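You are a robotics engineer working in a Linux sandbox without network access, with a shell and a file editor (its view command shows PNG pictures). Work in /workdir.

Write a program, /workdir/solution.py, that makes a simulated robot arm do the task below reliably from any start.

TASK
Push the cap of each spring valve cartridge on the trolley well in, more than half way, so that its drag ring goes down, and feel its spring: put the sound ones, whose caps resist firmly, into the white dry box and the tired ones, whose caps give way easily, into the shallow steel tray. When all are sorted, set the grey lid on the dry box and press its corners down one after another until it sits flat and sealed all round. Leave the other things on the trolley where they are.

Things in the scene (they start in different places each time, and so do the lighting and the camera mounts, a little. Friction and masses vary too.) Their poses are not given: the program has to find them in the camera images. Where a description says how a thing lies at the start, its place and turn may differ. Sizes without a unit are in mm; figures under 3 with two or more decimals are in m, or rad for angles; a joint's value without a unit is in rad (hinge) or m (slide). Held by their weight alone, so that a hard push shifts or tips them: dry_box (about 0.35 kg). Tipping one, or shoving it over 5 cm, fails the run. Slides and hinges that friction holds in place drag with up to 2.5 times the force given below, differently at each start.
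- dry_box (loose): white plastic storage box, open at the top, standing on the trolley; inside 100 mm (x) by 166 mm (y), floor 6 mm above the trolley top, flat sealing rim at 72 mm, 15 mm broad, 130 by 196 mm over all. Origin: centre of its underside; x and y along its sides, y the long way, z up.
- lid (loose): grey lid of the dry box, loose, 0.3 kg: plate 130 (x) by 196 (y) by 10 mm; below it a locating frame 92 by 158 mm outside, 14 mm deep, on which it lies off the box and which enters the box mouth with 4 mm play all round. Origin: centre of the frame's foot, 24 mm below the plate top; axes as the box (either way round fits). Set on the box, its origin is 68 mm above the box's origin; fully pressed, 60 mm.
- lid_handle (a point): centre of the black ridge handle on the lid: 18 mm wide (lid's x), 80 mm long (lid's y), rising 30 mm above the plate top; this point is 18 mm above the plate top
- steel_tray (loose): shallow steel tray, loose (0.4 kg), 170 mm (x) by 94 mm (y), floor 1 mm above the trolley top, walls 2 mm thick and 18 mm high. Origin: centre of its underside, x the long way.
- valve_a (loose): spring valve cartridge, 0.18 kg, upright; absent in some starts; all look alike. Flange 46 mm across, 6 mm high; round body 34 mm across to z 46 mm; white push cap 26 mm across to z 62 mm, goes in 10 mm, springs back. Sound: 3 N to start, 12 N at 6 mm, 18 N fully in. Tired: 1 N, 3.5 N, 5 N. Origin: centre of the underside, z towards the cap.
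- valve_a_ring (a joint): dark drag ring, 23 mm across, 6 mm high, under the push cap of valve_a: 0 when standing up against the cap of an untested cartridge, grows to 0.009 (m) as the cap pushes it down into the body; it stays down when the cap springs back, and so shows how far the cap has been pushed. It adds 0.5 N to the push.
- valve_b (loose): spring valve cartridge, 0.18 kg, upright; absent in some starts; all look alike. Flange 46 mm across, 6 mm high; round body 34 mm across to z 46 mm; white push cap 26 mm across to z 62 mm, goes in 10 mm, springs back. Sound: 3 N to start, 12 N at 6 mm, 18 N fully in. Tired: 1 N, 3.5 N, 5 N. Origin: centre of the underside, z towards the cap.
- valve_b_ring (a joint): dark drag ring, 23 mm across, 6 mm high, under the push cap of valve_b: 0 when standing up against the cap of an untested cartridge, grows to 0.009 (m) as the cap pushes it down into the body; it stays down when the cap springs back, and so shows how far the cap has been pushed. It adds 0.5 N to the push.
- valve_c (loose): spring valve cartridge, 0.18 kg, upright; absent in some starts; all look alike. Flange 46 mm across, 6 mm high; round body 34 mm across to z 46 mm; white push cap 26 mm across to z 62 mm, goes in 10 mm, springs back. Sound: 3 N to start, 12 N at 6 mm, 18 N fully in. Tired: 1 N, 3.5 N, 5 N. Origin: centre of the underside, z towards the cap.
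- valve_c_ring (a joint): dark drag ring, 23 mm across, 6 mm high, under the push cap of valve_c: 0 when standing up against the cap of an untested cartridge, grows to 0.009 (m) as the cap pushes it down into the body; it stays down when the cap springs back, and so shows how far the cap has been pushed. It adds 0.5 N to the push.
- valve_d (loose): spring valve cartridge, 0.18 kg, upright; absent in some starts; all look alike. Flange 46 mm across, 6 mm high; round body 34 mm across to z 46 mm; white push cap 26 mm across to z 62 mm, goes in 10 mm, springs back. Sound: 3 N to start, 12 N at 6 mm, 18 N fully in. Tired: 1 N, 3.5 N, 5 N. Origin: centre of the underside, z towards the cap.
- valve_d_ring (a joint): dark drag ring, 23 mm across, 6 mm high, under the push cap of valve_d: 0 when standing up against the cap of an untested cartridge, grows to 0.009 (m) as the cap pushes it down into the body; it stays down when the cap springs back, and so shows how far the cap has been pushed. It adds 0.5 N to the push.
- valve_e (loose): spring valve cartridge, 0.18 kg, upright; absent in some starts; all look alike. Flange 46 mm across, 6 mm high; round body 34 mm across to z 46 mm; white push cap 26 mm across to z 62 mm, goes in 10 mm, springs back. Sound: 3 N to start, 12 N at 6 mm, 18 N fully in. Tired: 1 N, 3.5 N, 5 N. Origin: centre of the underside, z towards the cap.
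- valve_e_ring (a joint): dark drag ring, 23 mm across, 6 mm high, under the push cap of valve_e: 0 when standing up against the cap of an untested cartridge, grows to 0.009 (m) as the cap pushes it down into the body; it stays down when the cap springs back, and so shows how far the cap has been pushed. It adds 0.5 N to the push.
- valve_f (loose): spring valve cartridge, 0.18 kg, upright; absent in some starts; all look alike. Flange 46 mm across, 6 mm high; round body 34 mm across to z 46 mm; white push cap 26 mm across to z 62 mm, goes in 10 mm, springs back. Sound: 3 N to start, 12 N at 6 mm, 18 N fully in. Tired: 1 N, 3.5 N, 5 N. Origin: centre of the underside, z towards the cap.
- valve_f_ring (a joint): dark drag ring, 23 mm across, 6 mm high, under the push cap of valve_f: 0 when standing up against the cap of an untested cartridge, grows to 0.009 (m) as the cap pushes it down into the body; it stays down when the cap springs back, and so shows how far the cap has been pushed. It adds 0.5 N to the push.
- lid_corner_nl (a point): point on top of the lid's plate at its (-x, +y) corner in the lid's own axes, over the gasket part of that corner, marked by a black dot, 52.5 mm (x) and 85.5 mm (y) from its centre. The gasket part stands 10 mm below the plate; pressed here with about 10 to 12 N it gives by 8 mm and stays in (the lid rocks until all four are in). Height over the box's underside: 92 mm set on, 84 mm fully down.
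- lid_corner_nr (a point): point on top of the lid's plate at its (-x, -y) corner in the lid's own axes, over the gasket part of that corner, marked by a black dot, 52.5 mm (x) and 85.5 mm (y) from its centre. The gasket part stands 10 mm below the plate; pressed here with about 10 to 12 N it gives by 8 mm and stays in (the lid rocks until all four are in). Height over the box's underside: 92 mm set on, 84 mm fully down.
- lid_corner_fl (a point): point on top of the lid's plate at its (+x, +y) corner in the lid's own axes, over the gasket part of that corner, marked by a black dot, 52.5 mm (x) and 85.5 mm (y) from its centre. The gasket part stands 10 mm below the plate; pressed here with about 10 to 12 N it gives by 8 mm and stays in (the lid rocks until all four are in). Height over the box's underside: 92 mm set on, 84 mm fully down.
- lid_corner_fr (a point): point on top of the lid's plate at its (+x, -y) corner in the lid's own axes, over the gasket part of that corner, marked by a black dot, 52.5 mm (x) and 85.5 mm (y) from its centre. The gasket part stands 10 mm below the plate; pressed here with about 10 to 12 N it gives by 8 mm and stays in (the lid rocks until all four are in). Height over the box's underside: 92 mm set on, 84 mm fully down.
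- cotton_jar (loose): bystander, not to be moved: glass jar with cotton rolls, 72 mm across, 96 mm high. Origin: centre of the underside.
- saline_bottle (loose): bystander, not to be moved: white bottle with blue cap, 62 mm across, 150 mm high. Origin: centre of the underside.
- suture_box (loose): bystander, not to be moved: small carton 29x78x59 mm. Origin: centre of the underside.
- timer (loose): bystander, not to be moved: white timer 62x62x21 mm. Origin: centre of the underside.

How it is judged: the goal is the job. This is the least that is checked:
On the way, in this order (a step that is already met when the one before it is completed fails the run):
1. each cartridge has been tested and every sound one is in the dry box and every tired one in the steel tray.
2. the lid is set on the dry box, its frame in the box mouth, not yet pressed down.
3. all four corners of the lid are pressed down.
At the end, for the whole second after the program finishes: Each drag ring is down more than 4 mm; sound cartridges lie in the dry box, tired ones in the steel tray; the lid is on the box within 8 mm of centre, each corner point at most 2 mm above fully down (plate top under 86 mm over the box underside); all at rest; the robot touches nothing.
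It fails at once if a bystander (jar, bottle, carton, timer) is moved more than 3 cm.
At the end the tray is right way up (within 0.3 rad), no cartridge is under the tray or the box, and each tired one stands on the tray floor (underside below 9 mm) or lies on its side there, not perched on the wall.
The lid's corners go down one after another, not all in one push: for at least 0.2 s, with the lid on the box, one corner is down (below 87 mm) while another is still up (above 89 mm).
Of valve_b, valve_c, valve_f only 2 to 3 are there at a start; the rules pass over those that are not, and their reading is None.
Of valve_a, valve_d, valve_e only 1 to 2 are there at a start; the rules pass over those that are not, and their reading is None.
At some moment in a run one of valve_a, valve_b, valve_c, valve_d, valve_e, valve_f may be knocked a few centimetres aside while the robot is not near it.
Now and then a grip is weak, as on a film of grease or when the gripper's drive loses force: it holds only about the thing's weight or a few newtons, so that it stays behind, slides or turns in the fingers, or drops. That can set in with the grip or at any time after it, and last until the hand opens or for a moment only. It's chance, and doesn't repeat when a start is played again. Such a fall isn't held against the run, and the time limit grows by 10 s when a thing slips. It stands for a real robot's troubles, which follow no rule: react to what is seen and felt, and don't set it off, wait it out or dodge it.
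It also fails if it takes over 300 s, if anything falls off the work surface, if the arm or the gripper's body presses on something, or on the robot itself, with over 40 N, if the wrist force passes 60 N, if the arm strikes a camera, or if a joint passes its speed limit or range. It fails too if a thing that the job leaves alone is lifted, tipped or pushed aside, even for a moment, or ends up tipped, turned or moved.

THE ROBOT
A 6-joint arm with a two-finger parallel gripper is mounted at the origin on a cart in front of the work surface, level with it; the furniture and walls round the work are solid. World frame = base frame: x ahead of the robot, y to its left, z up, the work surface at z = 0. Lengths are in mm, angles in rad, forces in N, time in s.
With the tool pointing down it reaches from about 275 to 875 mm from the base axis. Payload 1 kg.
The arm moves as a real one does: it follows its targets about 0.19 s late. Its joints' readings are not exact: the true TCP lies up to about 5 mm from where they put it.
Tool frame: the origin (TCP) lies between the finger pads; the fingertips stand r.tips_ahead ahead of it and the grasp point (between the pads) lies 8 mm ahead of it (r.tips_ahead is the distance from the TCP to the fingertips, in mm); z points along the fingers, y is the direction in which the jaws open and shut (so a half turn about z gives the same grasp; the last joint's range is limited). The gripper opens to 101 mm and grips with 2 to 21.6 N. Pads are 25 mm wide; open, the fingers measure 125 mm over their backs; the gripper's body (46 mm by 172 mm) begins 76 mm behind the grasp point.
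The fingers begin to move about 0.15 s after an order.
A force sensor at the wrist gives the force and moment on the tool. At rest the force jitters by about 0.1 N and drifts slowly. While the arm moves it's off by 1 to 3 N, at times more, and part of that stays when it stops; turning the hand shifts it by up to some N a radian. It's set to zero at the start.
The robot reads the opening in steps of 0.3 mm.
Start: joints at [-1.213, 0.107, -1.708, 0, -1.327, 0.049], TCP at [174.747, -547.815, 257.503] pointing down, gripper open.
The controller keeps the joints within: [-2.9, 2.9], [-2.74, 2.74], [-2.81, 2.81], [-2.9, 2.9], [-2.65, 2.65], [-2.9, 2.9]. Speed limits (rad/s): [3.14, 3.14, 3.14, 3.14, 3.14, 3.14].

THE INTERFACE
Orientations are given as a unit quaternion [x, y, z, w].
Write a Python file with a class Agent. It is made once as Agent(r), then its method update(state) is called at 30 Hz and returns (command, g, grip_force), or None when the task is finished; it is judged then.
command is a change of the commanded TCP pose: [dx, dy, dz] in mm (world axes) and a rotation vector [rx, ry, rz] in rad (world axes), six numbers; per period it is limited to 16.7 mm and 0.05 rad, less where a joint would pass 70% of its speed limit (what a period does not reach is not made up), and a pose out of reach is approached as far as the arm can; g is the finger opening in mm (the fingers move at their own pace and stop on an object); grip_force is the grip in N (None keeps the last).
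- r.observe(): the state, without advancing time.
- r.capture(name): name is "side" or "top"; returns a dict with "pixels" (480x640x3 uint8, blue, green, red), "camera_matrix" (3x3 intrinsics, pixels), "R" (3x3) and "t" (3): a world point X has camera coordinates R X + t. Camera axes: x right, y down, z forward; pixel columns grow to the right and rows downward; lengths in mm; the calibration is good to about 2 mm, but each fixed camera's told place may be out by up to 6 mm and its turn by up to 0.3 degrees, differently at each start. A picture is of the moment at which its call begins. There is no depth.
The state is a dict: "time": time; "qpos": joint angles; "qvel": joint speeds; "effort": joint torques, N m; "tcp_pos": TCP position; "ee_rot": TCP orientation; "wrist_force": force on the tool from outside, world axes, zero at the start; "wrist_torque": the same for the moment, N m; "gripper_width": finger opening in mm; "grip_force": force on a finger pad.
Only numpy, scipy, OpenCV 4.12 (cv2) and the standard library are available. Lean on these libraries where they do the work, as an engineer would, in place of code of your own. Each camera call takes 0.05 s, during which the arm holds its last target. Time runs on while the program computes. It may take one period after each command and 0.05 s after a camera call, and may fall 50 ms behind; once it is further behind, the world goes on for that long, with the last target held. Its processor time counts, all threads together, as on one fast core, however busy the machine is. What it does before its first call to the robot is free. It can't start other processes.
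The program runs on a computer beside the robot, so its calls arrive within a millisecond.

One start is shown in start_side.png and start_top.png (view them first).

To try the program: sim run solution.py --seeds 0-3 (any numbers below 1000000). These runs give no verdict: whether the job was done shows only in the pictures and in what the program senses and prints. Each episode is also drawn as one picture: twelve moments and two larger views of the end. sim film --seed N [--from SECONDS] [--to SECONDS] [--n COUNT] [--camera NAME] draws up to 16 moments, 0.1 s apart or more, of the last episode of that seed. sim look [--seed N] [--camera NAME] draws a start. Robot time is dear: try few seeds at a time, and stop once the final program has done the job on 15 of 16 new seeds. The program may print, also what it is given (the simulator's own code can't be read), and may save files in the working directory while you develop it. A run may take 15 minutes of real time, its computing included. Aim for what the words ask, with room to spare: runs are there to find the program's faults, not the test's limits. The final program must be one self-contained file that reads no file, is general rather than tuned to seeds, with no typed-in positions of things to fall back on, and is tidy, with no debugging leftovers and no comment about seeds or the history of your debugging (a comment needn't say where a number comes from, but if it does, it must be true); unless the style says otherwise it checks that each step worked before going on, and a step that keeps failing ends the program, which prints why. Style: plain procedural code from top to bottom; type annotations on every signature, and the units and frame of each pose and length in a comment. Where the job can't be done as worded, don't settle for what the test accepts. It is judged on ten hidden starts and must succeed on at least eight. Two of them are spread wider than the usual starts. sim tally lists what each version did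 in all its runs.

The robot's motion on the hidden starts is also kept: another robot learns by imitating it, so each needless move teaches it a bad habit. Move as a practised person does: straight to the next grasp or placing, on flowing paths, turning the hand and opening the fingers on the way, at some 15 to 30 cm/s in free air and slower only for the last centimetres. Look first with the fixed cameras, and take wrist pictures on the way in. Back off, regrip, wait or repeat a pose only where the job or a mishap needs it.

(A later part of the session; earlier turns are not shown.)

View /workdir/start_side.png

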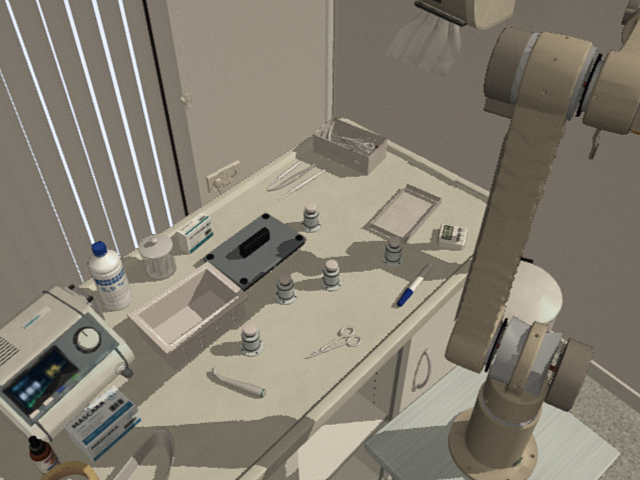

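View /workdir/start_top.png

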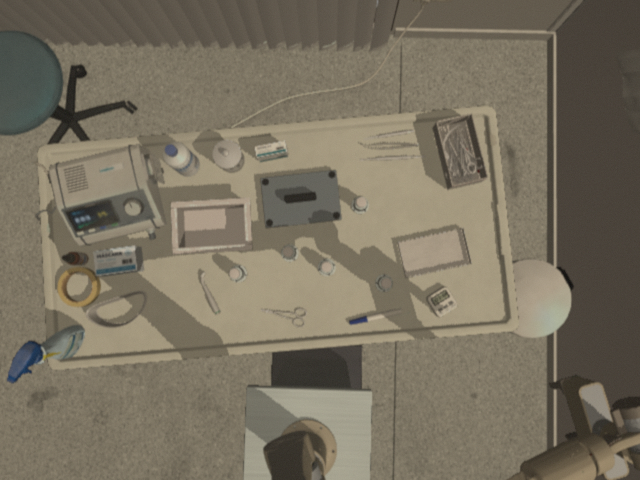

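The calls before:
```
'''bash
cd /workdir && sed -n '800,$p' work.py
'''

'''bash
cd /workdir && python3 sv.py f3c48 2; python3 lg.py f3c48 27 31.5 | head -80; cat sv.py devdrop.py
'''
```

```text
    yaws = job["yaw"] + (yaw - job["yaw"]) * smooth((s - first) / (last - first))
    heading = np.gradient(points, s, axis=0)
    heading /= np.linalg.norm(heading, axis=1, keepdims=True) + 1e-9
    curving = gaussian_filter1d(np.linalg.norm(np.gradient(heading, s, axis=0), axis=1), 3)
    limit = np.minimum(np.sqrt(1.5 * ACCELERATION / (curving + 1e-9)),
                       TURN_SPEED / (abs(np.gradient(yaws, s)) + 1e-9))
    limit = np.minimum(limit, np.where(heading[:, 2] < -0.8, DESCENT_SPEED, SPEED))
    limit = np.where(s >= s[-1] - creep, np.minimum(limit, creep_speed), limit)
    limit[-1] = creep_speed
    braking = np.minimum.accumulate((limit ** 2 + 2 * ACCELERATION * s)[::-1])[::-1]
    job["course"] = {"s": s, "poses": np.c_[points, yaws], "done": 0.0, "lean": np.zeros(4),
                     "headings": heading, "speed": np.sqrt(braking - 2 * ACCELERATION * s)}
    job["velocity"] = heading[0] * max(0.0, job["velocity"] @ heading[0])


def send(job: Job, pose: Array) -> Steps:
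    """Command the hand to (x, y, z, yaw) in the arm frame, for one period."""
    move, yaw_change = pose[:3] - job["target"], pose[3] - job["yaw"]
    job["target"], job["yaw"] = pose[:3], pose[3]
    yield np.r_[move, 0, 0, yaw_change], job["opening"], GRIP_FORCE


def hold(job: Job, until: Callable[[], bool], longest: float) -> Steps:
    """Keep the target until something comes true or longest s have passed; tell which."""
    job["velocity"] = np.zeros(3)
    end = job["state"]["time"] + longest
    while not until():
        if job["state"]["time"] >= end:
            return False
        yield from send(job, np.r_[job["target"], job["yaw"]])
    return True


def settle(job: Job, within: float) -> Steps:
    """Let the arm catch up with its target to within so many mm."""
    yield from hold(job, lambda: np.linalg.norm(tips(job, job["state"]) - job["target"]) < within, 0.6)


def drive(job: Job, until: Callable[[], bool]) -> Steps:
    """Follow the course; True as soon as something comes true, False at the course's end."""
    course = job["course"]
    while not until():
        if course["done"] >= course["s"][-1]:
            return False
        speed = np.linalg.norm(job["velocity"])
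        speed = min(speed + ACCELERATION * PERIOD,
                    np.interp(course["done"] + 0.5 * speed * PERIOD, course["s"], course["speed"]))
        course["done"] += speed * PERIOD
        pose = np.array([np.interp(course["done"], course["s"], c) for c in course["poses"].T])
        job["velocity"] = speed * course["headings"][np.searchsorted(course["s"][:-1], course["done"])]
        yield from send(job, pose + course["lean"])
    return True


def never() -> bool:
    """The condition for driving to the end of a course."""
    return False


def target_within(job: Job, distance: float) -> Callable[[], bool]:
    """The condition that the target is within a level distance of the course's end."""
    return lambda: np.linalg.norm(job["course"]["poses"][-1, :2] - job["target"][:2]) < distance


def target_above(job: Job, z: float) -> Callable[[], bool]:
    """The condition that the target is above a height."""
    return lambda: to_scene(job, job["target"])[2] > z


def rise_to(job: Job, z: float) -> None:
    """Plan the way straight up to a height."""
    set_course(job, np.r_[to_scene(job, job["target"])[:2], z], job["yaw"], z)


def width(job: Job) -> float:
    """The finger opening."""
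    return job["state"]["gripper_width"]


def feel_down(job: Job, free_above: float, limit: float, until: Callable[[list], bool]) -> Steps:
    """Follow the course down until the hand is pushed back with limit N or until(felt) is true.

    Returns felt, the (arm frame height, upward force) pairs met on the way. The force's offset
    is taken while the hand is still above the height free_above.
    """
    course, free, felt = job["course"], [job["state"]["wrist_force"]], []
    spot = course["poses"][-1, :2]
    trim = np.zeros(2)

    def stopped() -> bool:
        at = tips(job, job["state"])
        force = job["state"]["wrist_force"] - np.median(free[-7:], axis=0)
        if to_scene(job, at)[2] > free_above:
            free.append(job["state"]["wrist_force"])
            force[2] -= BUMP_MARGIN
        elif limit > BUMP_FORCE and force[2] > 2:
            # Under load the soft arm slides outwards, so the target leans in towards the base.
            sunk = max(0.0, at[2] - job["target"][2] - PRESS_SPEED * LAG)
            trim[:] += 0.15 * force[:2] - 0.08 * (at[:2] - spot)
            lean = trim - sunk * SLIDE_REACH * spot / (spot @ spot)
            course["lean"][:2] += np.clip(lean - course["lean"][:2], -2, 2)
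        felt.append((at[2], force[2]))
        return force[2] > limit or until(felt)

    if not (yield from drive(job, stopped)):
        yield from hold(job, stopped, 0.3)
    print('      felt %.2f'%job['state']['time'],' '.join('%.1f:%.1f'%f for f in felt[-16::3] if f[1]>-3),'| slide',(tips(job, job["state"])[:2]-spot).round(1))#DBG
    if felt[-1][1] > 3:     # take the load off
        back = np.r_[spot if limit > BUMP_FORCE else job["target"][:2], felt[-1][0]]
        count = int(np.linalg.norm(back - job["target"]) / 8) + 1
        for point in np.linspace(job["target"], back, count + 1)[1:]:
            yield from send(job, np.r_[point, job["yaw"]])
        job["velocity"] = np.zeros(3)
    return np.array(felt)


def reach_down(job: Job, free_above: float) -> Steps:
    """Follow the course down to its end, where the fingers should meet nothing."""
    course = job["course"]
    felt = yield from feel_down(job, free_above, BUMP_FORCE,
                                lambda felt: course["done"] >= course["s"][-1])
    if felt[-1, 1] > BUMP_FORCE:
        raise Mishap("the open fingers ran into something")


def close_fingers(job: Job) -> Steps:
    """Close the fingers and wait until they have stopped."""
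    job["opening"] = 0.0
    widths, start = [], width(job)

    def stopped() -> bool:
        widths.append(width(job))
        return len(widths) > 2 and widths[-1] < start - 3 and widths[-3] - widths[-1] < 0.5

    yield from hold(job, stopped, 1.2)
    print('      closed %.2f'%job['state']['time'],width(job),job['state']['grip_force'])#DBG


def open_fingers(job: Job, opening: float) -> Steps:
    """Open the fingers and wait until they have begun to let go."""
    job["opening"], start = opening, width(job)
    yield from hold(job, lambda: width(job) > min(start + 1, opening - 2), 0.6)


# ---------------------------------------------------------------- keeping track of the cartridges

def inside(job: Job, name: str, points: Array, margin: float = 0.0) -> bool:
    """Whether all points are over the floor of the "box" or "tray", margin mm from its walls."""
    half = BOX_INSIDE if name == "box" else TRAY_INSIDE
    return gap(block(job[name], half, 0, 0), points).max() < -margin


def is_sorted(job: Job, valve: Valve) -> bool:
    """Whether a cartridge has been tested and rests on the floor of the right container."""
    if valve["sound"] is None or valve["lost"]:
        return False
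    if valve["sound"]:
        return inside(job, "box", valve["middle"], 10)
    return (inside(job, "tray", valve["middle"] + valve_shape(valve["axis"]), -5)
            and valve["middle"][2] < TRAY_FLOOR + rest_height(valve["axis"]) + 3)


def rest_height(axis: Array) -> float:
    """How high a cartridge's middle is over a floor that it stands or lies on."""
    return VALVE_MIDDLE if upright(axis) else LYING_MIDDLE


def unclaimed(job: Job, middle: Array, valve: Valve) -> bool:
    """Whether no other cartridge is known to be at this place."""
    return all(np.linalg.norm((other["middle"] - middle)[:2]) > 28
               for other in job["valves"]
               if other is not valve and (other is job["held"] or not other["lost"]))


def track_valves(job: Job, side: View) -> None:
    """Follow the cartridges that a side picture shows; they may have been knocked or rolled."""
    in_box = side | {"seen": np.zeros_like(side["seen"])}
    mark(in_box, project(side, placed(corners(BOX_INSIDE, BOX_RIM), job["box"])), 1)
    hide_behind_box(side, job["box"])
    told = tips(job, side["state"])
    shift = project(side, to_scene(job, told)) - project(side, told)
    for outline in hand_outlines(side, side["state"]):
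        mark(side, outline + shift, 0)
        mark(in_box, outline + shift, 0)
    for valve in job["valves"]:
        if valve is job["held"] or gap(lid_block(job["lid"]), valve["middle"]) < 0:
            continue
        boxed = inside(job, "box", valve["middle"])
        view, axes = in_box if boxed else side, [valve["axis"]]
        if not upright(valve["axis"]):
            axes += [turn(angle) @ valve["axis"] for angle in (-0.25, 0.25)]
        # First where it was, then within as many pixels as it may have gone.
        for reach, least in ((2, 0.55 if valve["lost"] else 0.47), (45, 0.55)):
            hints = [(score, middle, axis) for axis in axes
                     for score, middle in valve_hints(view, valve["middle"], axis, reach)
                     if unclaimed(job, middle, valve) and boxed == inside(job, "box", middle, 15)]
            score, middle, axis = max(hints, key=lambda hint: hint[0], default=(0, None, None))
            if reach>2: print('      track %.1f'%side['state']['time'],reach,valve['middle'],valve['sound'],'%.2f'%score,middle,'MOVED' if score>.55 and np.linalg.norm(middle-valve['middle'])>6 else '')#DBG
            if score > least:
                valve.update(middle=fit_valve(view, middle, axis, 1)[0], axis=axis,
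                             lost=False, covered=False)
                break


def valve_axis(heading: float, slope: float) -> Array:
    """The unit vector with this heading that rises at this slope."""
    return np.array([np.cos(heading) * np.cos(slope), np.sin(heading) * np.cos(slope), np.sin(slope)])


def locate_valve(job: Job, views: list, middle: Array, axis: Array) -> tuple[float, Array, Array]:
    """Check a guess of a cartridge in both pictures: (likeness, better middle, axis)."""
    side, top = views
    from_top, top_score = fit_valve(top, middle, axis, 4)
    top_ray = (from_top - top["eye"]) / (from_top - top["eye"])[2]
    on_floor = from_top + top_ray * (BOX_FLOOR + rest_height(axis) - from_top[2])
    if inside(job, "box", on_floor + valve_shape(axis), -6):    # the side camera sees little of it
        return top_score, on_floor, axis
    from_side, side_score = fit_valve(side, from_top, axis, 10)
    parting = top_ray - (from_side - side["eye"]) / (from_side - side["eye"])[2]
    rise = (from_side - from_top) @ parting / (parting @ parting)
    miss = np.linalg.norm(from_side - from_top - rise * parting)
    above_rest = from_top[2] + rise - rest_height(axis)
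    if above_rest < 4:
        rise -= above_rest
    score = (top_score + side_score) / 2 - 0.03 * max(0, miss - 3) - 0.03 * max(0, -above_rest - 4)
    return score, from_top + rise * top_ray, axis


def search_valve(job: Job, views: list, valve: Valve) -> bool:
    """Find a lost cartridge, standing, lying or leaning; first near where it was lost."""
    axes = [UP] + [valve_axis(heading, -LYING_SLOPE) for heading in np.arange(20) * np.pi / 10]
    near_first = sorted(tiles(VALVE_MIDDLE), key=lambda tile: np.linalg.norm(tile - valve["middle"]))
    best = (0.0, valve["middle"], UP)
    for group in (near_first[:4], near_first[4:9], near_first[9:]):
        hints = [(score, middle, axis) for tile in group for axis in axes
                 for score, middle in valve_hints(views[1], tile, axis, 42)
                 if unclaimed(job, middle, valve)]
        finds = [locate_valve(job, views, *hint[1:]) for hint in sorted(hints, key=lambda h: -h[0])[:12]]
        finds += [locate_valve(job, views, hint[1], UP)
                  for hint in distinct([hint for hint in hints if hint[2] is UP], 4)]
        for find in distinct(finds, 3):
            for step in (0.3, 0.3, 0.15, 0.07) if find[2] is not UP else ():
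                heading, slope = heading_of(find[2]), np.arcsin(find[2][2])
                tries = [valve_axis(heading + step * a, slope + step * b)
                         for a, b in ((1, 0), (-1, 0), (0, 1), (0, -1))]
                find = max([find] + [locate_valve(job, views, find[1], axis) for axis in tries],
                           key=lambda one: one[0])
            print('      cand',*find)#DBG
            if find[0] > best[0] and unclaimed(job, find[1], valve):
                best = find
        if best[0] > 0.65:
            break
    if best[0] > 0.52:
        valve.update(middle=best[1], axis=best[2], lost=False)
    return not valve["lost"]


# ---------------------------------------------------------------- testing and sorting

def grip_height(valve: Valve) -> float:
    """The height of the fingertips when they hold a cartridge's body."""
    return valve["middle"][2] - (2.0 if upright(valve["axis"]) else 12.0)


def choose_grip(job: Job, valve: Valve) -> tuple[float, float]:
    """The yaw and opening at which the fingers have room round a cartridge, with little turning."""
    if upright(valve["axis"]):
        turns, openings = np.radians(np.arange(-120, 121, 5)), [PICK_OPENING]
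    else:   # it may still be rolling, so wider is better
        turns = half_wrap(heading_of(valve["axis"]) - job["yaw"]) + np.pi * np.arange(-1, 2)
        openings = [80.0, 66.0, PICK_OPENING, DROP_OPENING]
    yaws = job["yaw"] + turns
    poses = np.c_[np.tile(valve["middle"][:2], (len(yaws), 1)), yaws]
    to_box = abs(half_wrap(yaws - job["box"][2] - np.pi / 2))   # most go into the box
    cost = np.array([hand_cost(job, poses, grip_height(valve), opening, valve) - 0.1 * opening
                     for opening in openings]) + 1.6 * to_box
    row, column = np.unravel_index(cost.argmin(), cost.shape)
    return yaws[column], openings[row]


def head_for_valve(job: Job, valve: Valve) -> tuple[float, float]:
    """Plan the way to just above a cartridge; return the yaw and the opening for gripping it."""
    over = np.r_[valve["middle"][:2], valve_block(valve)["height"] + 14]
    yaw, opening = choose_grip(job, valve)
    clear = travel_height(job, over, yaw, finger_shape(opening), None)
    set_course(job, over, yaw, max(clear, over[2] + 10))
    return yaw, opening


def go_to_valve(job: Job, valve: Valve) -> Steps:
    """Come in over a cartridge, looking at it and at the hand on the way.

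    Returns the yaw and the opening for gripping it.
    """
    yaw, opening = head_for_valve(job, valve)
    yield from drive(job, target_above(job, job["release_above"]))
    job["opening"] = 0.0 if valve["sound"] is None else opening
    yield from drive(job, target_within(job, 15))
    expected, side = valve["middle"], look(job, "side")
    learn_from_hand(job, side)
    track_valves(job, side)     # if the arm hides it, the fingers will tell
    if np.linalg.norm(valve["middle"] - expected) > 8:
< truncated lines 303-416 >
...fingers(job, DROP_OPENING)
    job["held"] = None
    if felt[-1, 1] < SET_DOWN_FORCE or (early > 7 and not valve["sound"]):
        raise Mishap("a cartridge did not touch down where it should")
    valve["lost"] = False


def next_valve(job: Job) -> Optional[Valve]:
    """The cartridge to deal with next: one already tested, else the nearest; None if all are done."""
    def rank(valve: Valve) -> tuple:
        # The hand must be seen on the first approach, and far to the right the upper arm hides it.
        hidden = not job["touched"] and heading_of(valve["middle"]) < -0.45
        return valve["sound"] is None, hidden, np.linalg.norm(valve["middle"] - job["target"])

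    return min((valve for valve in job["valves"] if not is_sorted(job, valve)), key=rank, default=None)


def neighbour_in_the_way(job: Job, valve: Valve) -> Optional[Valve]:
    """A standing cartridge that leaves the fingers no room at this one and has to be moved first."""
    yaw, opening = choose_grip(job, valve)
    fingers = footprints(finger_shape(opening), np.array([[*valve["middle"][:2], yaw]]))
    for other in job["valves"]:
        if (other is not valve and upright(other["axis"]) and not other["shifted"]
                and gap(valve_block(other, 17.5), fingers).min() < 1):
            print('   IN THE WAY',other['middle'])#DBG
            other["shifted"] = True
            return other
    return None


def sort_valves(job: Job) -> Steps:
    """Test each cartridge and put it into the box or the tray."""
    if job["held"]:
        yield from carry_valve(job, job["held"])
    while valve := next_valve(job):
        valve = neighbour_in_the_way(job, valve) or valve
        if valve["sound"] is None and not upright(valve["axis"]):
            raise JobFailed("an untested cartridge has fallen over, so its cap cannot be pushed")
        yaw, opening = yield from go_to_valve(job, valve)
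        if valve["sound"] is None:
            yield from test_valve(job, valve, yaw)
        yield from grasp_valve(job, valve, yaw, opening)
        yield from draw_out(job, valve)
        yield from carry_valve(job, valve)


# ---------------------------------------------------------------- the lid

def lid_askew(job: Job, rotation: Array) -> float:
    """The turn that would line a lid with this rotation up with the box."""
    return half_wrap(job["box"][2] - heading_of(rotation[:, 0]))


def lid_seated(job: Job) -> bool:
    """Whether the lid, as last seen, lies level on the box with its frame in the mouth."""
    origin, rotation = job["lid"]
    off = (origin[:2] - job["box"][:2]) @ turn(job["box"][2])[:2, :2]
    frame_off = abs(off) + abs(lid_askew(job, rotation)) * np.array([79, 46])
    heights = (origin + LID_DOTS @ rotation.T)[:, 2]
    return frame_off.max() < 6 and heights.min() > LID_SEALED - 8 and heights.max() < LID_SET + 6


def see_lid(job: Job, slack: float) -> bool:
    """Look for the lid near its known pose with both cameras; tell whether it was seen."""
    lid, dots = fit_lid([look(job, "side"), look(job, "top")], job["lid"], slack)
    print('   LID',dots,((lid[0][:2] - job["box"][:2]) @ turn(job["box"][2])[:2, :2]).round(1),'%.3f'%lid_askew(job,lid[1]),(lid[0] + LID_DOTS @ lid[1].T)[:, 2].round(1))#DBG
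    if dots >= 3:
        job["lid"] = lid
    return dots >= 3


def grasp_lid(job: Job) -> Steps:
    """Take the lid by its handle, at a yaw from which the wrist can turn it to suit the box."""
    origin, rotation = job["lid"]
    grip = origin + HANDLE_MIDDLE * rotation[:, 2] + (LID_GRIP - HANDLE_MIDDLE) * UP
    across = half_wrap(heading_of(rotation[:, 1]) - job["yaw"])
    yaws = job["yaw"] + across + np.pi * np.arange(-1, 2)
    wrist = np.maximum(abs(yaws - heading_of(grip)),
                       abs(yaws + lid_askew(job, rotation) - heading_of(job["box"])))
    yaw = yaws[np.argmin(abs(yaws - job["yaw"]) + 1000 * (wrist > WRIST_RANGE))]
    clear = travel_height(job, grip, yaw, finger_shape(DROP_OPENING), None)
    set_course(job, grip, yaw, clear + 5)
    yield from drive(job, target_above(job, job["release_above"]))
    job["opening"] = DROP_OPENING
    yield from drive(job, target_within(job, 15))
    side = look(job, "side")
    learn_from_hand(job, side)
    track_valves(job, side)
    if next_valve(job):
        raise Mishap("a cartridge is no longer in its place")
    job["lid_lost"] = True  # until it has been put down
    set_course(job, grip, yaw, origin[2] + HANDLE_HEIGHT + 8, 3, 40)
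    yield from reach_down(job, origin[2] + HANDLE_HEIGHT + 4)
    yield from close_fingers(job)
    if not 14 < width(job) < 40:    # the handle of a leaning lid measures more than its width
        raise Mishap("the fingers missed the lid's handle")


def place_lid(job: Job) -> Steps:
    """Carry the held lid over the box, line it up by sight, set it down lightly and let go."""
    turned = lid_askew(job, job["lid"][1])
    lined_up = turn(heading_of(job["lid"][1][:, 0]) + turned)
    goal, yaw = np.r_[job["box"][:2], LID_SET + LID_GRIP], job["yaw"] + turned
    shape = rectangle(BOX_OUTSIDE[::-1], 0)[::3, :2]
    clear = travel_height(job, goal, yaw, shape, job["lid"]) + LID_LYING + LID_GRIP
    set_course(job, goal + 20 * UP, yaw, clear + 4)

    def dropped() -> bool:
        return width(job) < 12

    if not (yield from drive(job, dropped)):
        yield from settle(job, 2)
    if dropped():
        print('   SLIP lid %.2f'%job['state']['time'],hand_at(job),width(job),job['state']['grip_force'])#DBG
        raise Mishap("the lid slipped out of the fingers")
    views = [look(job, "side"), look(job, "top")]
    hand = to_scene(job, tips(job, views[0]["state"]))
    (origin, rotation), dots = fit_lid(views, (hand - LID_GRIP * UP, lined_up), 6)
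    print('   HELD',dots,(origin-hand).round(1),(rotation[:2,2]*100).round(1),'%.3f'%lid_askew(job,rotation))#DBG
    if dots >= 4:
        goal += (hand - origin - HANDLE_MIDDLE * rotation[:, 2]) * [1, 1, 0]
        yaw += lid_askew(job, rotation)
        sunk = hand[2] - origin[2] - LID_GRIP
        if sunk > 8:    # it has slid down in the fingers
            goal[2] += sunk - 2
            rise_to(job, goal[2] + 20)
            yield from drive(job, never)
    set_course(job, goal - 8 * UP, yaw, clear, 18, 30)
    yield from feel_down(job, goal[2] + 8, LID_FORCE, lambda felt: dropped())
    job["lid"] = np.r_[job["box"][:2], LID_SET], lined_up
    job["release_above"] = LID_SET + HANDLE_HEIGHT + 3
    yield from open_fingers(job, DROP_OPENING)
    job["lid_lost"] = not see_lid(job, 5)
    if job["lid_lost"] or not lid_seated(job):
        raise Mishap("the lid's frame is not in the box mouth")


def press_corner(job: Job, dot: Array) -> Steps:
    """Press the lid down at one dot with the closed fingertips until it meets its stop."""
    sealed = to_arm(job, np.r_[dot[:2], LID_SEALED])[2]

    def at_stop(felt: list) -> bool:
        low = [force for z, force in felt if z < felt[-1][0] + 0.4]
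        return felt[-1][0] < sealed + 3 and felt[-1][1] > max(low[0] + 4, 14)

    goal = np.r_[dot[:2], LID_SEALED - 55]
    past_handle = gap(block(lid_block(job["lid"])["pose"], (9, 40), 0, 0), np.linspace(hand_at(job), goal))
    clear = LID_SET + (HANDLE_HEIGHT + 8 if past_handle.min() < 25 else 12)
    set_course(job, goal, job["yaw"], clear, LID_SET + 4 - goal[2], PRESS_SPEED)
    yield from drive(job, target_above(job, job["release_above"]))
    job["opening"], job["release_above"] = 0.0, 0.0
    yield from drive(job, target_within(job, 3))
    felt = yield from feel_down(job, LID_SET + 3, SEAL_FORCE,
                                lambda felt: at_stop(felt) or felt[-1][0] < sealed - 5)
    print('   CORNER %.1f %.1f'%(felt[-1,0]-sealed,felt[-1,1]))#DBG
    return abs(felt[-1, 0] - sealed) < 3


def seal_lid(job: Job) -> Steps:
    """Press the corners down one after another, step back and check that the lid lies flat."""
    dots = placed(LID_DOTS, lid_block(job["lid"])["pose"])
    down = []
    for dot in dots:
        down.append((yield from press_corner(job, dot)))
    for dot in dots[np.logical_not(down)]:
        down.append((yield from press_corner(job, dot)))
    rise_to(job, LID_SEALED + 50)
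    yield from drive(job, never)
    yield from settle(job, 5)
    looks_high = see_lid(job, 6) and job["lid"][0][2] > LID_SEALED + 2.5
    if sum(down) < 4 or looks_high:
        job["lid_lost"] = True
        raise Mishap("the lid is not down all round")
    job["sealed"] = True


def check_tray(job: Job) -> None:
    """Check that no knock, nor a fallen lid, has put a tired cartridge out of the tray."""
    track_valves(job, look(job, "side"))
    for valve in job["valves"]:
        valve["lost"] = valve["covered"] and not valve["sound"]
    if next_valve(job):
        raise Mishap("a cartridge is no longer in its place")


# ---------------------------------------------------------------- after a mishap

def search_lid(job: Job, views: list) -> bool:
    """Find the lid anywhere, lying flat or tilted."""
    pixels = [find_lid_dots(views[1], z) for z in (LID_LYING, LID_SET)]
    fits = [fit_lid(views, lid_from_dots(on_plane(views[1], four, z)), 12)
            for four in pixels if four is not None for z in (LID_LYING, 58, LID_SET)]
    fits = [fit_lid(views, lid, 4) for lid, _ in fits]
    lid, dots = max(fits, key=lambda fit: fit[1], default=(None, 0))
    print('      search lid',dots,lid and (lid[0],lid[1][:,2]))#DBG
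    if dots >= 5:
        job["lid"], job["lid_lost"] = lid, False
    return dots >= 5


def survey(job: Job) -> Steps:
    """Swing the arm out of both cameras' way and find everything again."""
    clear = travel_height(job, OUT_OF_SIGHT, job["yaw"], finger_shape(PICK_OPENING), None)
    yaw = np.clip(job["yaw"], *heading_of(OUT_OF_SIGHT) + np.array([-1, 1]) * WRIST_RANGE)
    set_course(job, OUT_OF_SIGHT, yaw, max(clear + CAP_TOP, OUT_OF_SIGHT[2] - 25))
    yield from drive(job, never)
    yield from settle(job, 10)
    side, _ = views = [look(job, "side"), look(job, "top")]
    if not search_lid(job, views):
        raise Mishap("the lid is not in sight")
    lid = lid_block(job["lid"])
    for name, outline in (("box", BOX_OUTLINE), ("tray", TRAY_OUTLINE)):
        before = outline_score(views, outline, job[name])
        fits = [fit_outline(views, outline, job[name], 3)]
        if before < 0.45:
            fits.append(find_outline(views, outline, 36, []))
        pose, score = max(fits, key=lambda fit: fit[1])
        print('      moved?',name,pose-job[name],before,score)#DBG
        if score > max(before + 0.05, 0.45) and np.linalg.norm(pose[:2] - job[name][:2]) < 60:
            job[name] = pose
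    track_valves(job, side)
    for valve in job["valves"]:
        valve["covered"] = is_sorted(job, valve) and gap(lid, valve["middle"]) < 25
        if valve is job["held"] or valve["covered"]:
            continue
        score, middle, _ = locate_valve(job, views, valve["middle"], valve["axis"])
        print('      recheck',valve['middle'],middle,score)#DBG
        valve["lost"] = score < 0.55 or not unclaimed(job, middle, valve)
        if not valve["lost"]:
            valve["middle"] = middle
    lost = [valve for valve in job["valves"] if valve["lost"] and valve is not job["held"]]
    for valve in lost:
        if not search_valve(job, views, valve):
            raise Mishap("a cartridge is not in sight")
        if len(lost) > 1 and upright(valve["axis"]):
            valve["sound"] = None   # they all look alike, so it has to be felt again


def step_back(job: Job) -> Steps:
    """Rise clear of what is under the hand."""
    at = hand_at(job)
    below = [thing["height"] for thing in obstacles(job, None) if gap(thing, at) < 30]
    rise_to(job, max(at[2], max(below + [CAP_TOP]) + 35))
    yield from drive(job, never)
    yield from settle(job, 4)
    job["release_above"] = 0.0


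def recover(job: Job) -> Steps:
    """Let go, rise, and find what was lost: from here if a glance shows it, else by a survey."""
    if job["opening"] == 0 and not job["held"]:
        if width(job) > 12:
            yield from open_fingers(job, DROP_OPENING)
        job["opening"] = DROP_OPENING
    yield from step_back(job)
    if job["lid_lost"]:
        job["lid_lost"] = not see_lid(job, 5)
    elif not job["held"]:
        track_valves(job, look(job, "side"))
    if job["lid_lost"] or any(valve["lost"] for valve in job["valves"]):
        yield from survey(job)


# ---------------------------------------------------------------- the job

def run_job(job: Job) -> Steps:
    """The whole job, from the first look to the sealed box."""
    robot = job["robot"]
    job.update(read_scene([robot.capture("side"), robot.capture("top")]))
    sides = np.vstack([placed(corners(BOX_OUTSIDE, 0), pose)
                       for pose in (job["box"], lid_block(job["lid"])["pose"])]
                      + [placed(corners(TRAY_INSIDE, 0), job["tray"])])[:, 1]
    job.update(
        target=START_TCP - robot.tips_ahead * UP,   # commanded fingertip place, arm frame
        yaw=heading_of(Rotation.from_quat(job["state"]["ee_rot"]).apply([1, 0, 0])),    # commanded
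        velocity=np.zeros(3),       # of the target, mm/s
        opening=0.0,                # commanded, mm
        release_above=0.0,          # height up to which the fingers stay as they are after a release
        span=(sides.min() - 25, sides.max()),       # y range of the box, the lid and the tray
        rows=np.zeros((0, 9)), values=np.zeros(0), arm_error=np.zeros(9),   # see learn
        held=None, held_yaw=0.0,    # the cartridge in the fingers, and the yaw it was taken at
        touched=False, lid_lost=False, sealed=False)
    mishaps = []
    while True:
        try:
            if mishaps:
                yield from recover(job)
            yield from sort_valves(job)
            if not job["sealed"]:
                if not lid_seated(job):
                    yield from grasp_lid(job)
                    yield from place_lid(job)
                yield from seal_lid(job)
            else:
                yield from step_back(job)
            check_tray(job)
            print("Done: the cartridges are sorted and the lid is sealed.")
            return
        except Mishap as mishap:
            mishaps.append(str(mishap))
            print(f"At {job['state']['time']:.1f} s {mishap}.")
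            if mishaps.count(str(mishap)) >= TRIES:
                raise JobFailed(f"{TRIES} times {mishap}") from mishap


class Agent:
    """Hands the job's commands to the robot, one each period."""

    def __init__(self, r: Any) -> None:
        cv2.setNumThreads(1)
        self.job: Job = {"robot": r}
        self.steps = run_job(self.job)

    def update(self, state: dict) -> Optional[tuple]:
        self.job["state"] = state
        try:
            return next(self.steps, None)
        except JobFailed as reason:
            print(f"Stopped: {reason}.")
            return None
```

```text
4 8.75
12 26.1167
27.008 [ 209.6 -345.5  192.8] [ 235.5 -318.4  185.8] [ 0.  -0.2] [-7.7  1.   0.3] 66 55.1 0.0
27.042 [ 212.3 -342.8  192.2] [ 242.1 -311.9  184.2] [ 0.  -0.2] [-7.9  1.2  0.1] 66 59.4 0.0
27.075 [ 215.7 -339.4  191.3] [ 248.6 -305.4  182.7] [ 0.  -0.1] [-7.8  1.3 -0.2] 66 62.7 0.0
27.108 [ 219.7 -335.4  190.2] [ 255.2 -298.9  181.1] [ 0.  -0.1] [-8.5  1.1  0.1] 66 64.5 0.0
27.142 [ 224.4 -330.9  189.1] [ 261.7 -292.5  179.6] [ 0.  -0.1] [-7.9  1.3 -0.5] 66 65.3 0.0
27.175 [ 229.7 -325.8  187.9] [ 268.2 -286.   178. ] [ 0.  -0.1] [-8.1  2.   0.3] 66 65.5 0.0
27.208 [ 235.4 -320.2  186.7] [ 274.8 -279.5  176.5] [ 0.1 -0.1] [-6.7  1.5  0.4] 66 65.8 0.0
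27.242 [ 241.4 -314.5  185.3] [ 281.3 -273.   174.9] [ 0.1 -0.1] [-6.8  1.9 -0.4] 66 65.8 0.0
27.275 [ 247.6 -308.5  183.9] [ 287.9 -266.5  173.4] [ 0.1 -0.1] [-7.9  1.6 -0.8] 66 66.0 0.0
27.308 [ 253.9 -302.3  182.4] [ 294.4 -260.1  171.8] [ 0.1 -0.1] [-7.4  2.4  0.2] 66 66.0 0.0
27.342 [ 260.3 -296.   180.9] [ 300.9 -253.6  170.3] [ 0.1 -0.1] [-7.5  3.5  0.7] 66 66.0 0.0
27.375 [ 266.7 -289.7  179.4] [ 307.5 -247.1  168.7] [ 0.1 -0.1] [-7.6  3.1  0.9] 66 66.0 0.0
27.408 [ 273.2 -283.3  178. ] [ 314.  -240.6  167.2] [ 0.2 -0.1] [-8.3  2.4  0.5] 66 66.0 0.0
27.442 [ 279.7 -276.8  176.7] [ 320.5 -234.2  165.6] [ 0.2 -0.1] [-8.4  1.2  0.1] 66 66.0 0.0
27.475 [ 286.3 -270.5  175.3] [ 327.1 -227.7  164.1] [ 0.2 -0.1] [-7.1  1.9  0.8] 66 66.0 0.0
27.508 [ 292.9 -264.1  173.8] [ 333.6 -221.2  162.5] [ 0.3 -0.2] [-8.   2.6  0.7] 66 66.0 0.0
27.542 [ 299.5 -257.7  172.3] [ 340.2 -214.7  161. ] [ 0.2 -0.2] [-7.7  3.  -0.2] 66 66.0 0.0
27.575 [ 306.  -251.1  170.8] [ 346.7 -208.3  159.4] [ 0.2 -0.1] [-7.2  3.9  0.5] 66 66.0 0.0
27.608 [ 312.4 -244.6  169.1] [ 353.2 -201.8  157.9] [ 0.2 -0.1] [-5.8  3.4  0.1] 66 66.0 0.0
27.642 [ 318.8 -238.   167.2] [ 359.8 -195.3  156.3] [ 0.2 -0.1] [-7.4  2.9 -1.2] 66 66.0 0.0
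27.675 [ 324.9 -231.3  165.3] [ 366.3 -188.8  154.8] [ 0.1 -0. ] [-7.2  3.5 -0.2] 66 66.0 0.0
27.708 [ 331.1 -224.6  163.3] [ 372.9 -182.3  153.2] [0. 0.] [-8.1  2.9 -0.8] 66 66.0 0.0
27.742 [ 337.5 -218.1  161.6] [ 379.4 -175.9  151.7] [-0.  0.] [-8.4  3.6 -2.2] 66 66.0 0.0
27.775 [ 344.  -211.7  160.1] [ 385.9 -169.4  150.1] [-0.  0.] [-7.4  3.  -1.6] 66 66.0 0.0
27.808 [ 350.6 -205.2  158.6] [ 392.5 -162.9  148.6] [0. 0.] [-8.1  2.6 -0.3] 66 66.0 0.0
27.842 [ 357.2 -198.8  157.1] [ 399.  -156.4  147. ] [0. 0.] [-7.8  2.5  0.2] 66 66.0 0.0
27.875 [ 363.8 -192.4  155.6] [ 405.6 -150.   145.5] [0. 0.] [-6.2  3.   0.8] 66 66.0 0.0
27.908 [ 370.3 -185.9  154. ] [ 412.1 -143.5  143.9] [0. 0.] [-4.9  2.9 -0.1] 66 66.0 0.0
27.942 [ 376.8 -179.4  152.4] [ 418.6 -137.   142.4] [-0.  0.] [-5.7  3.4  1.1] 66 66.0 0.0
27.975 [ 383.2 -172.9  150.8] [ 425.2 -130.5  140.8] [-0.  0.] [-5.6  3.9  1.5] 66 66.0 0.0
28.008 [ 389.8 -166.4  149.2] [ 431.7 -124.1  139.3] [-0.1  0. ] [-5.   4.   1.3] 66 66.0 0.0
28.042 [ 396.3 -160.   147.6] [ 438.2 -117.6  137.7] [-0.1  0. ] [-5.1  3.9  0.7] 66 66.0 0.0
28.075 [ 402.8 -153.5  146. ] [ 444.8 -111.1  136.2] [-0.1  0. ] [-4.5  3.1 -0.4] 66 66.0 0.0
28.108 [ 409.4 -147.   144.5] [ 451.3 -104.6  134.6] [-0.1  0. ] [-4.7  2.4  0.7] 66 66.0 0.0
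28.142 [ 415.9 -140.6  142.9] [457.9 -98.1 133.1] [-0.1  0. ] [-4.1  3.9  1.7] 66 66.0 0.0
28.175 [ 422.4 -134.1  141.3] [464.4 -91.7 131.5] [-0.1  0. ] [-4.1  3.8  0.4] 66 66.0 0.0
28.208 [ 428.9 -127.6  139.6] [470.9 -85.2 130. ] [-0.1  0.1] [-3.7  4.7  1.2] 66 66.0 0.0
28.242 [ 435.4 -121.1  138. ] [477.5 -78.7 128.4] [-0.2  0.1] [-3.8  4.   0.6] 66 66.0 0.0
28.275 [ 441.9 -114.7  136.4] [484.  -72.2 126.9] [-0.2  0.1] [-4.2  4.   0.1] 66 66.0 0.0
28.308 [ 448.5 -108.2  134.8] [490.6 -65.8 125.3] [-0.2  0.1] [-3.9  3.9  0.3] 66 66.0 0.0
28.342 [ 455.  -101.7  133.2] [497.1 -59.3 123.4] [-0.2  0.1] [-4.6  3.3 -0.2] 66 66.0 0.0
28.375 [461.5 -95.3 131.6] [503.5 -52.9 121.4] [-0.2  0.1] [-4.3  3.7 -0.9] 66 66.0 0.0
28.408 [468.  -88.8 129.9] [510.  -46.5 119.2] [-0.2  0.1] [-4.5  4.8  0.4] 66 66.0 0.0
28.442 [474.5 -82.3 128.3] [516.3 -40.2 116.6] [-0.3  0. ] [-5.   4.6  0.7] 66 66.0 0.0
28.475 [481.1 -75.8 126.6] [522.6 -34.  113.6] [-0.3  0. ] [-5.2  5.6  0.2] 66 66.0 0.0
28.508 [487.6 -69.4 124.8] [528.8 -27.9 110.1] [-0.3  0. ] [-4.8  5.6  0.5] 66 66.0 0.0
28.542 [494.2 -63.  122.9] [534.3 -22.4 106.3] [-0.3  0. ] [-4.3  5.1 -0. ] 66 66.0 0.0
28.575 [500.7 -56.6 120.8] [539.  -17.8 102.1] [-0.2  0. ] [-4.2  5.2  0.5] 66 66.0 0.0
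28.608 [507.2 -50.2 118.4] [539.  -17.8 101.1] [-0.2  0. ] [-3.6  5.8  0.6] 66 66.0 0.0
28.692 [522.9 -34.9 111.1] [539.1 -17.7  99.2] [-0.1  0. ] [-2.4  5.8 -0.1] 66 66.0 0.0
28.725 [527.9 -29.6 107.8] [539.4 -17.4  96.2] [-0.1  0.1] [-1.1  5.9 -0. ] 66 66.0 0.0
28.758 [530.8 -25.7 104.8] [540.1 -16.8  92.3] [-0.3  0.1] [-0.8  5.9 -0. ] 66 66.0 0.0
28.792 [532.4 -23.1 102.4] [541.2 -15.7  87.5] [-0.6  0.1] [-2.4  4.9 -0.4] 66 66.0 0.0
28.825 [534.  -21.4 100.5] [542.7 -14.4  82.6] [-0.6  0.1] [-3.1  5.1  0.3] 66 66.0 0.0
28.858 [536.  -20.   98.7] [544.2 -13.   77.7] [-0.4  0.1] [-2.6  4.5 -0.4] 66 66.0 0.0
28.892 [537.7 -18.9  96.8] [545.6 -11.6  72.7] [-0.2  0. ] [-3.1  3.8 -0.1] 66 66.0 0.0
28.925 [539.2 -18.   94.5] [546.9 -10.4  67.7] [-0.1  0. ] [-2.9  4.1  0.8] 66 66.0 0.0
28.958 [540.6 -17.   91.3] [547.9  -9.5  62.5] [-0.  0.] [-2.5  3.4  0.9] 66 66.0 0.0
28.992 [541.9 -16.   87.4] [548.3  -9.1  57.2] [0. 0.] [-2.7  3.8  1. ] 66 66.0 0.0
29.025 [542.9 -14.8  82.9] [548.4  -9.1  51.9] [-0.  0.] [-2.2  3.4  0.4] 66 66.0 0.0
29.058 [543.8 -13.6  78.1] [548.4  -9.1  46.6] [-0.1  0. ] [-3.3  4.2 -0. ] 66 66.0 0.0
29.092 [544.7 -12.5  73.1] [548.4  -9.1  41.2] [-0.1  0. ] [-3.6  4.3  0.5] 66 66.0 0.0
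29.125 [545.7 -11.5  68.2] [548.4  -9.1  35.9] [-0.1  0. ] [-3.4  5.  -0.6] 66 66.0 0.0
29.158 [546.7 -10.8  63.3] [548.4  -9.1  30.6] [-0.1  0. ] [-3.3  5.4  0.2] 66 66.0 0.0
29.192 [547.8 -10.3  58.6] [548.4  -9.1  25.2] [-0.  0.] [-3.1  5.3 -0. ] 66 66.0 0.0
29.225 [548.7 -10.   53.9] [548.4  -9.1  20.8] [0.1 0. ] [-2.5  4.8  0.2] 66 66.0 0.0
29.258 [549.3  -9.8  49. ] [548.4  -9.1  17.4] [0.2 0. ] [-3.1  4.8  0.2] 66 66.0 0.0
29.292 [549.5  -9.6  43.8] [548.4  -9.1  15. ] [0.2 0. ] [-2.9  4.4  0.3] 66 66.0 0.0
29.325 [549.4  -9.5  38.4] [548.4  -9.1  13.6] [0.1 0. ] [-2.8  5.  -0.1] 66 66.0 0.0
29.358 [548.9  -9.4  33. ] [548.4  -9.1  12.2] [0. 0.] [-2.4  4.3 -0. ] 66 66.0 0.0
29.392 [548.3  -9.4  27.9] [548.4  -9.1  10.9] [-0.1 -0. ] [-3.1  4.3 -0.4] 66 66.0 0.0
29.425 [547.6  -9.4  23.5] [548.4  -9.1  10.8] [-0.3 -0. ] [-2.8  4.4 -0.4] 66 66.0 0.0
29.458 [547.1  -9.3  20.4] [548.4  -9.1  15.6] [-0.5  0. ] [-3.8  3.4 18.8] 66 66.0 13.9
29.492 [548.2  -9.6  20.7] [548.4  -9.1  20.4] [-0.4 -0.1] [-5.   3.8  7.1] 66 66.0 3.2
29.525 [548.3  -9.6  20.6] [548.4  -9.1  21.4] [-0.5 -0.1] [-7.3  3.4 13.3] 66 66.0 6.7
29.558 [548.3  -9.6  20.5] [548.4  -9.1  23.4] [-0.5 -0.1] [-8.4  3.6 15.3] 66 66.0 7.7
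29.592 [548.3  -9.6  20.5] [548.4  -9.1  26.4] [-0.5 -0.1] [-8.   3.9 13.9] 66 66.0 7.0
29.625 [548.3  -9.6  20.6] [548.4  -9.1  30.4] [-0.4 -0.1] [-7.2  3.5 10.6] 66 66.0 5.3
29.658 [548.2  -9.6  20.7] [548.4  -9.1  35.4] [-0.3 -0.1] [-5.9  3.6  7. ] 66 66.0 3.5
29.692 [548.1  -9.6  20.8] [548.4  -9.1  41.4] [-0.2 -0.1] [-4.9  3.8  2.9] 66 66.0 1.5
import pickle,sys,numpy as np,cv2
log,pics,j=pickle.load(open('data/r_%s.pkl'%sys.argv[1],'rb'))
o=[]
for i,(n,st,c) in enumerate(pics[:-1]):
    if n=='side' and pics[i+1][0]=='top' and i>0 and st['tcp_pos'][0]<260:
        print(i,st['time'])
        a=cv2.resize(c['pixels'][140:380,130:470],None,fx=2.5,fy=2.5,interpolation=cv2.INTER_CUBIC); b=cv2.resize(pics[i+1][2]['pixels'][130:330,170:490],None,fx=3,fy=3,interpolation=cv2.INTER_CUBIC)
        o.append(np.hstack([a,b]))
cv2.imwrite('pics/z1.png',np.vstack([o[int(k)] for k in sys.argv[2:]]))
exec(open('/workdir/dev.py').read().replace(".read(),'work.py'",".read(),'work.py'"))
import json
Base=Agent
class Agent(Base):
    """opens the fingers briefly during chosen carries"""
    def __init__(s,r):
        Base.__init__(s,r); s.plan=json.load(open('/workdir/plan.json')); s.n=0; s.held=False; s.until=0; s.armed=None; s.lids=0
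    def update(s,st):
        c=Base.update(s,st)
        if c is None: return c
        j=s.a.job; w=st['gripper_width']
        held=j['opening']==0 and st['grip_force']>18 and w>12
        if held and not s.held and st['time']>s.until+1.5:
            if w<26: s.lids+=1; key='lid%d'%s.lids
            else: s.n+=1; key=str(s.n)
            s.armed=s.plan.pop(key,None); s.armed=np.random.default_rng(int(st['time']*1000)).choice(s.armed) if s.armed else None; s.c0=j['course']
        s.held=held or (s.held and j['opening']==0 and w>12)
        if s.armed is not None and s.held and j['course']['s'][-1]>90 and j['course']['done']>s.armed*j['course']['s'][-1]:
            s.armed=None; s.until=st['time']+(0.2 if w<26 else {1:.1,2:.133,3:.067}.get(s.n,.1)); s.w=w+(7 if w<26 else 1.5); print('*** DROP %.2f'%st['time'],st['tcp_pos'])
        if st['time']<s.until: c=(c[0],s.w,c[2])
        return c
Traceback (most recent call last):
  File "/workdir/sv.py", line 9, in <module>
    cv2.imwrite('pics/z1.png',np.vstack([o[int(k)] for k in sys.argv[2:]]))
                                         ~^^^^^^^^
IndexError: list index out of range
Exception ignored on flushing sys.stdout:
BrokenPipeError: [Errno 32] Broken pipe
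```

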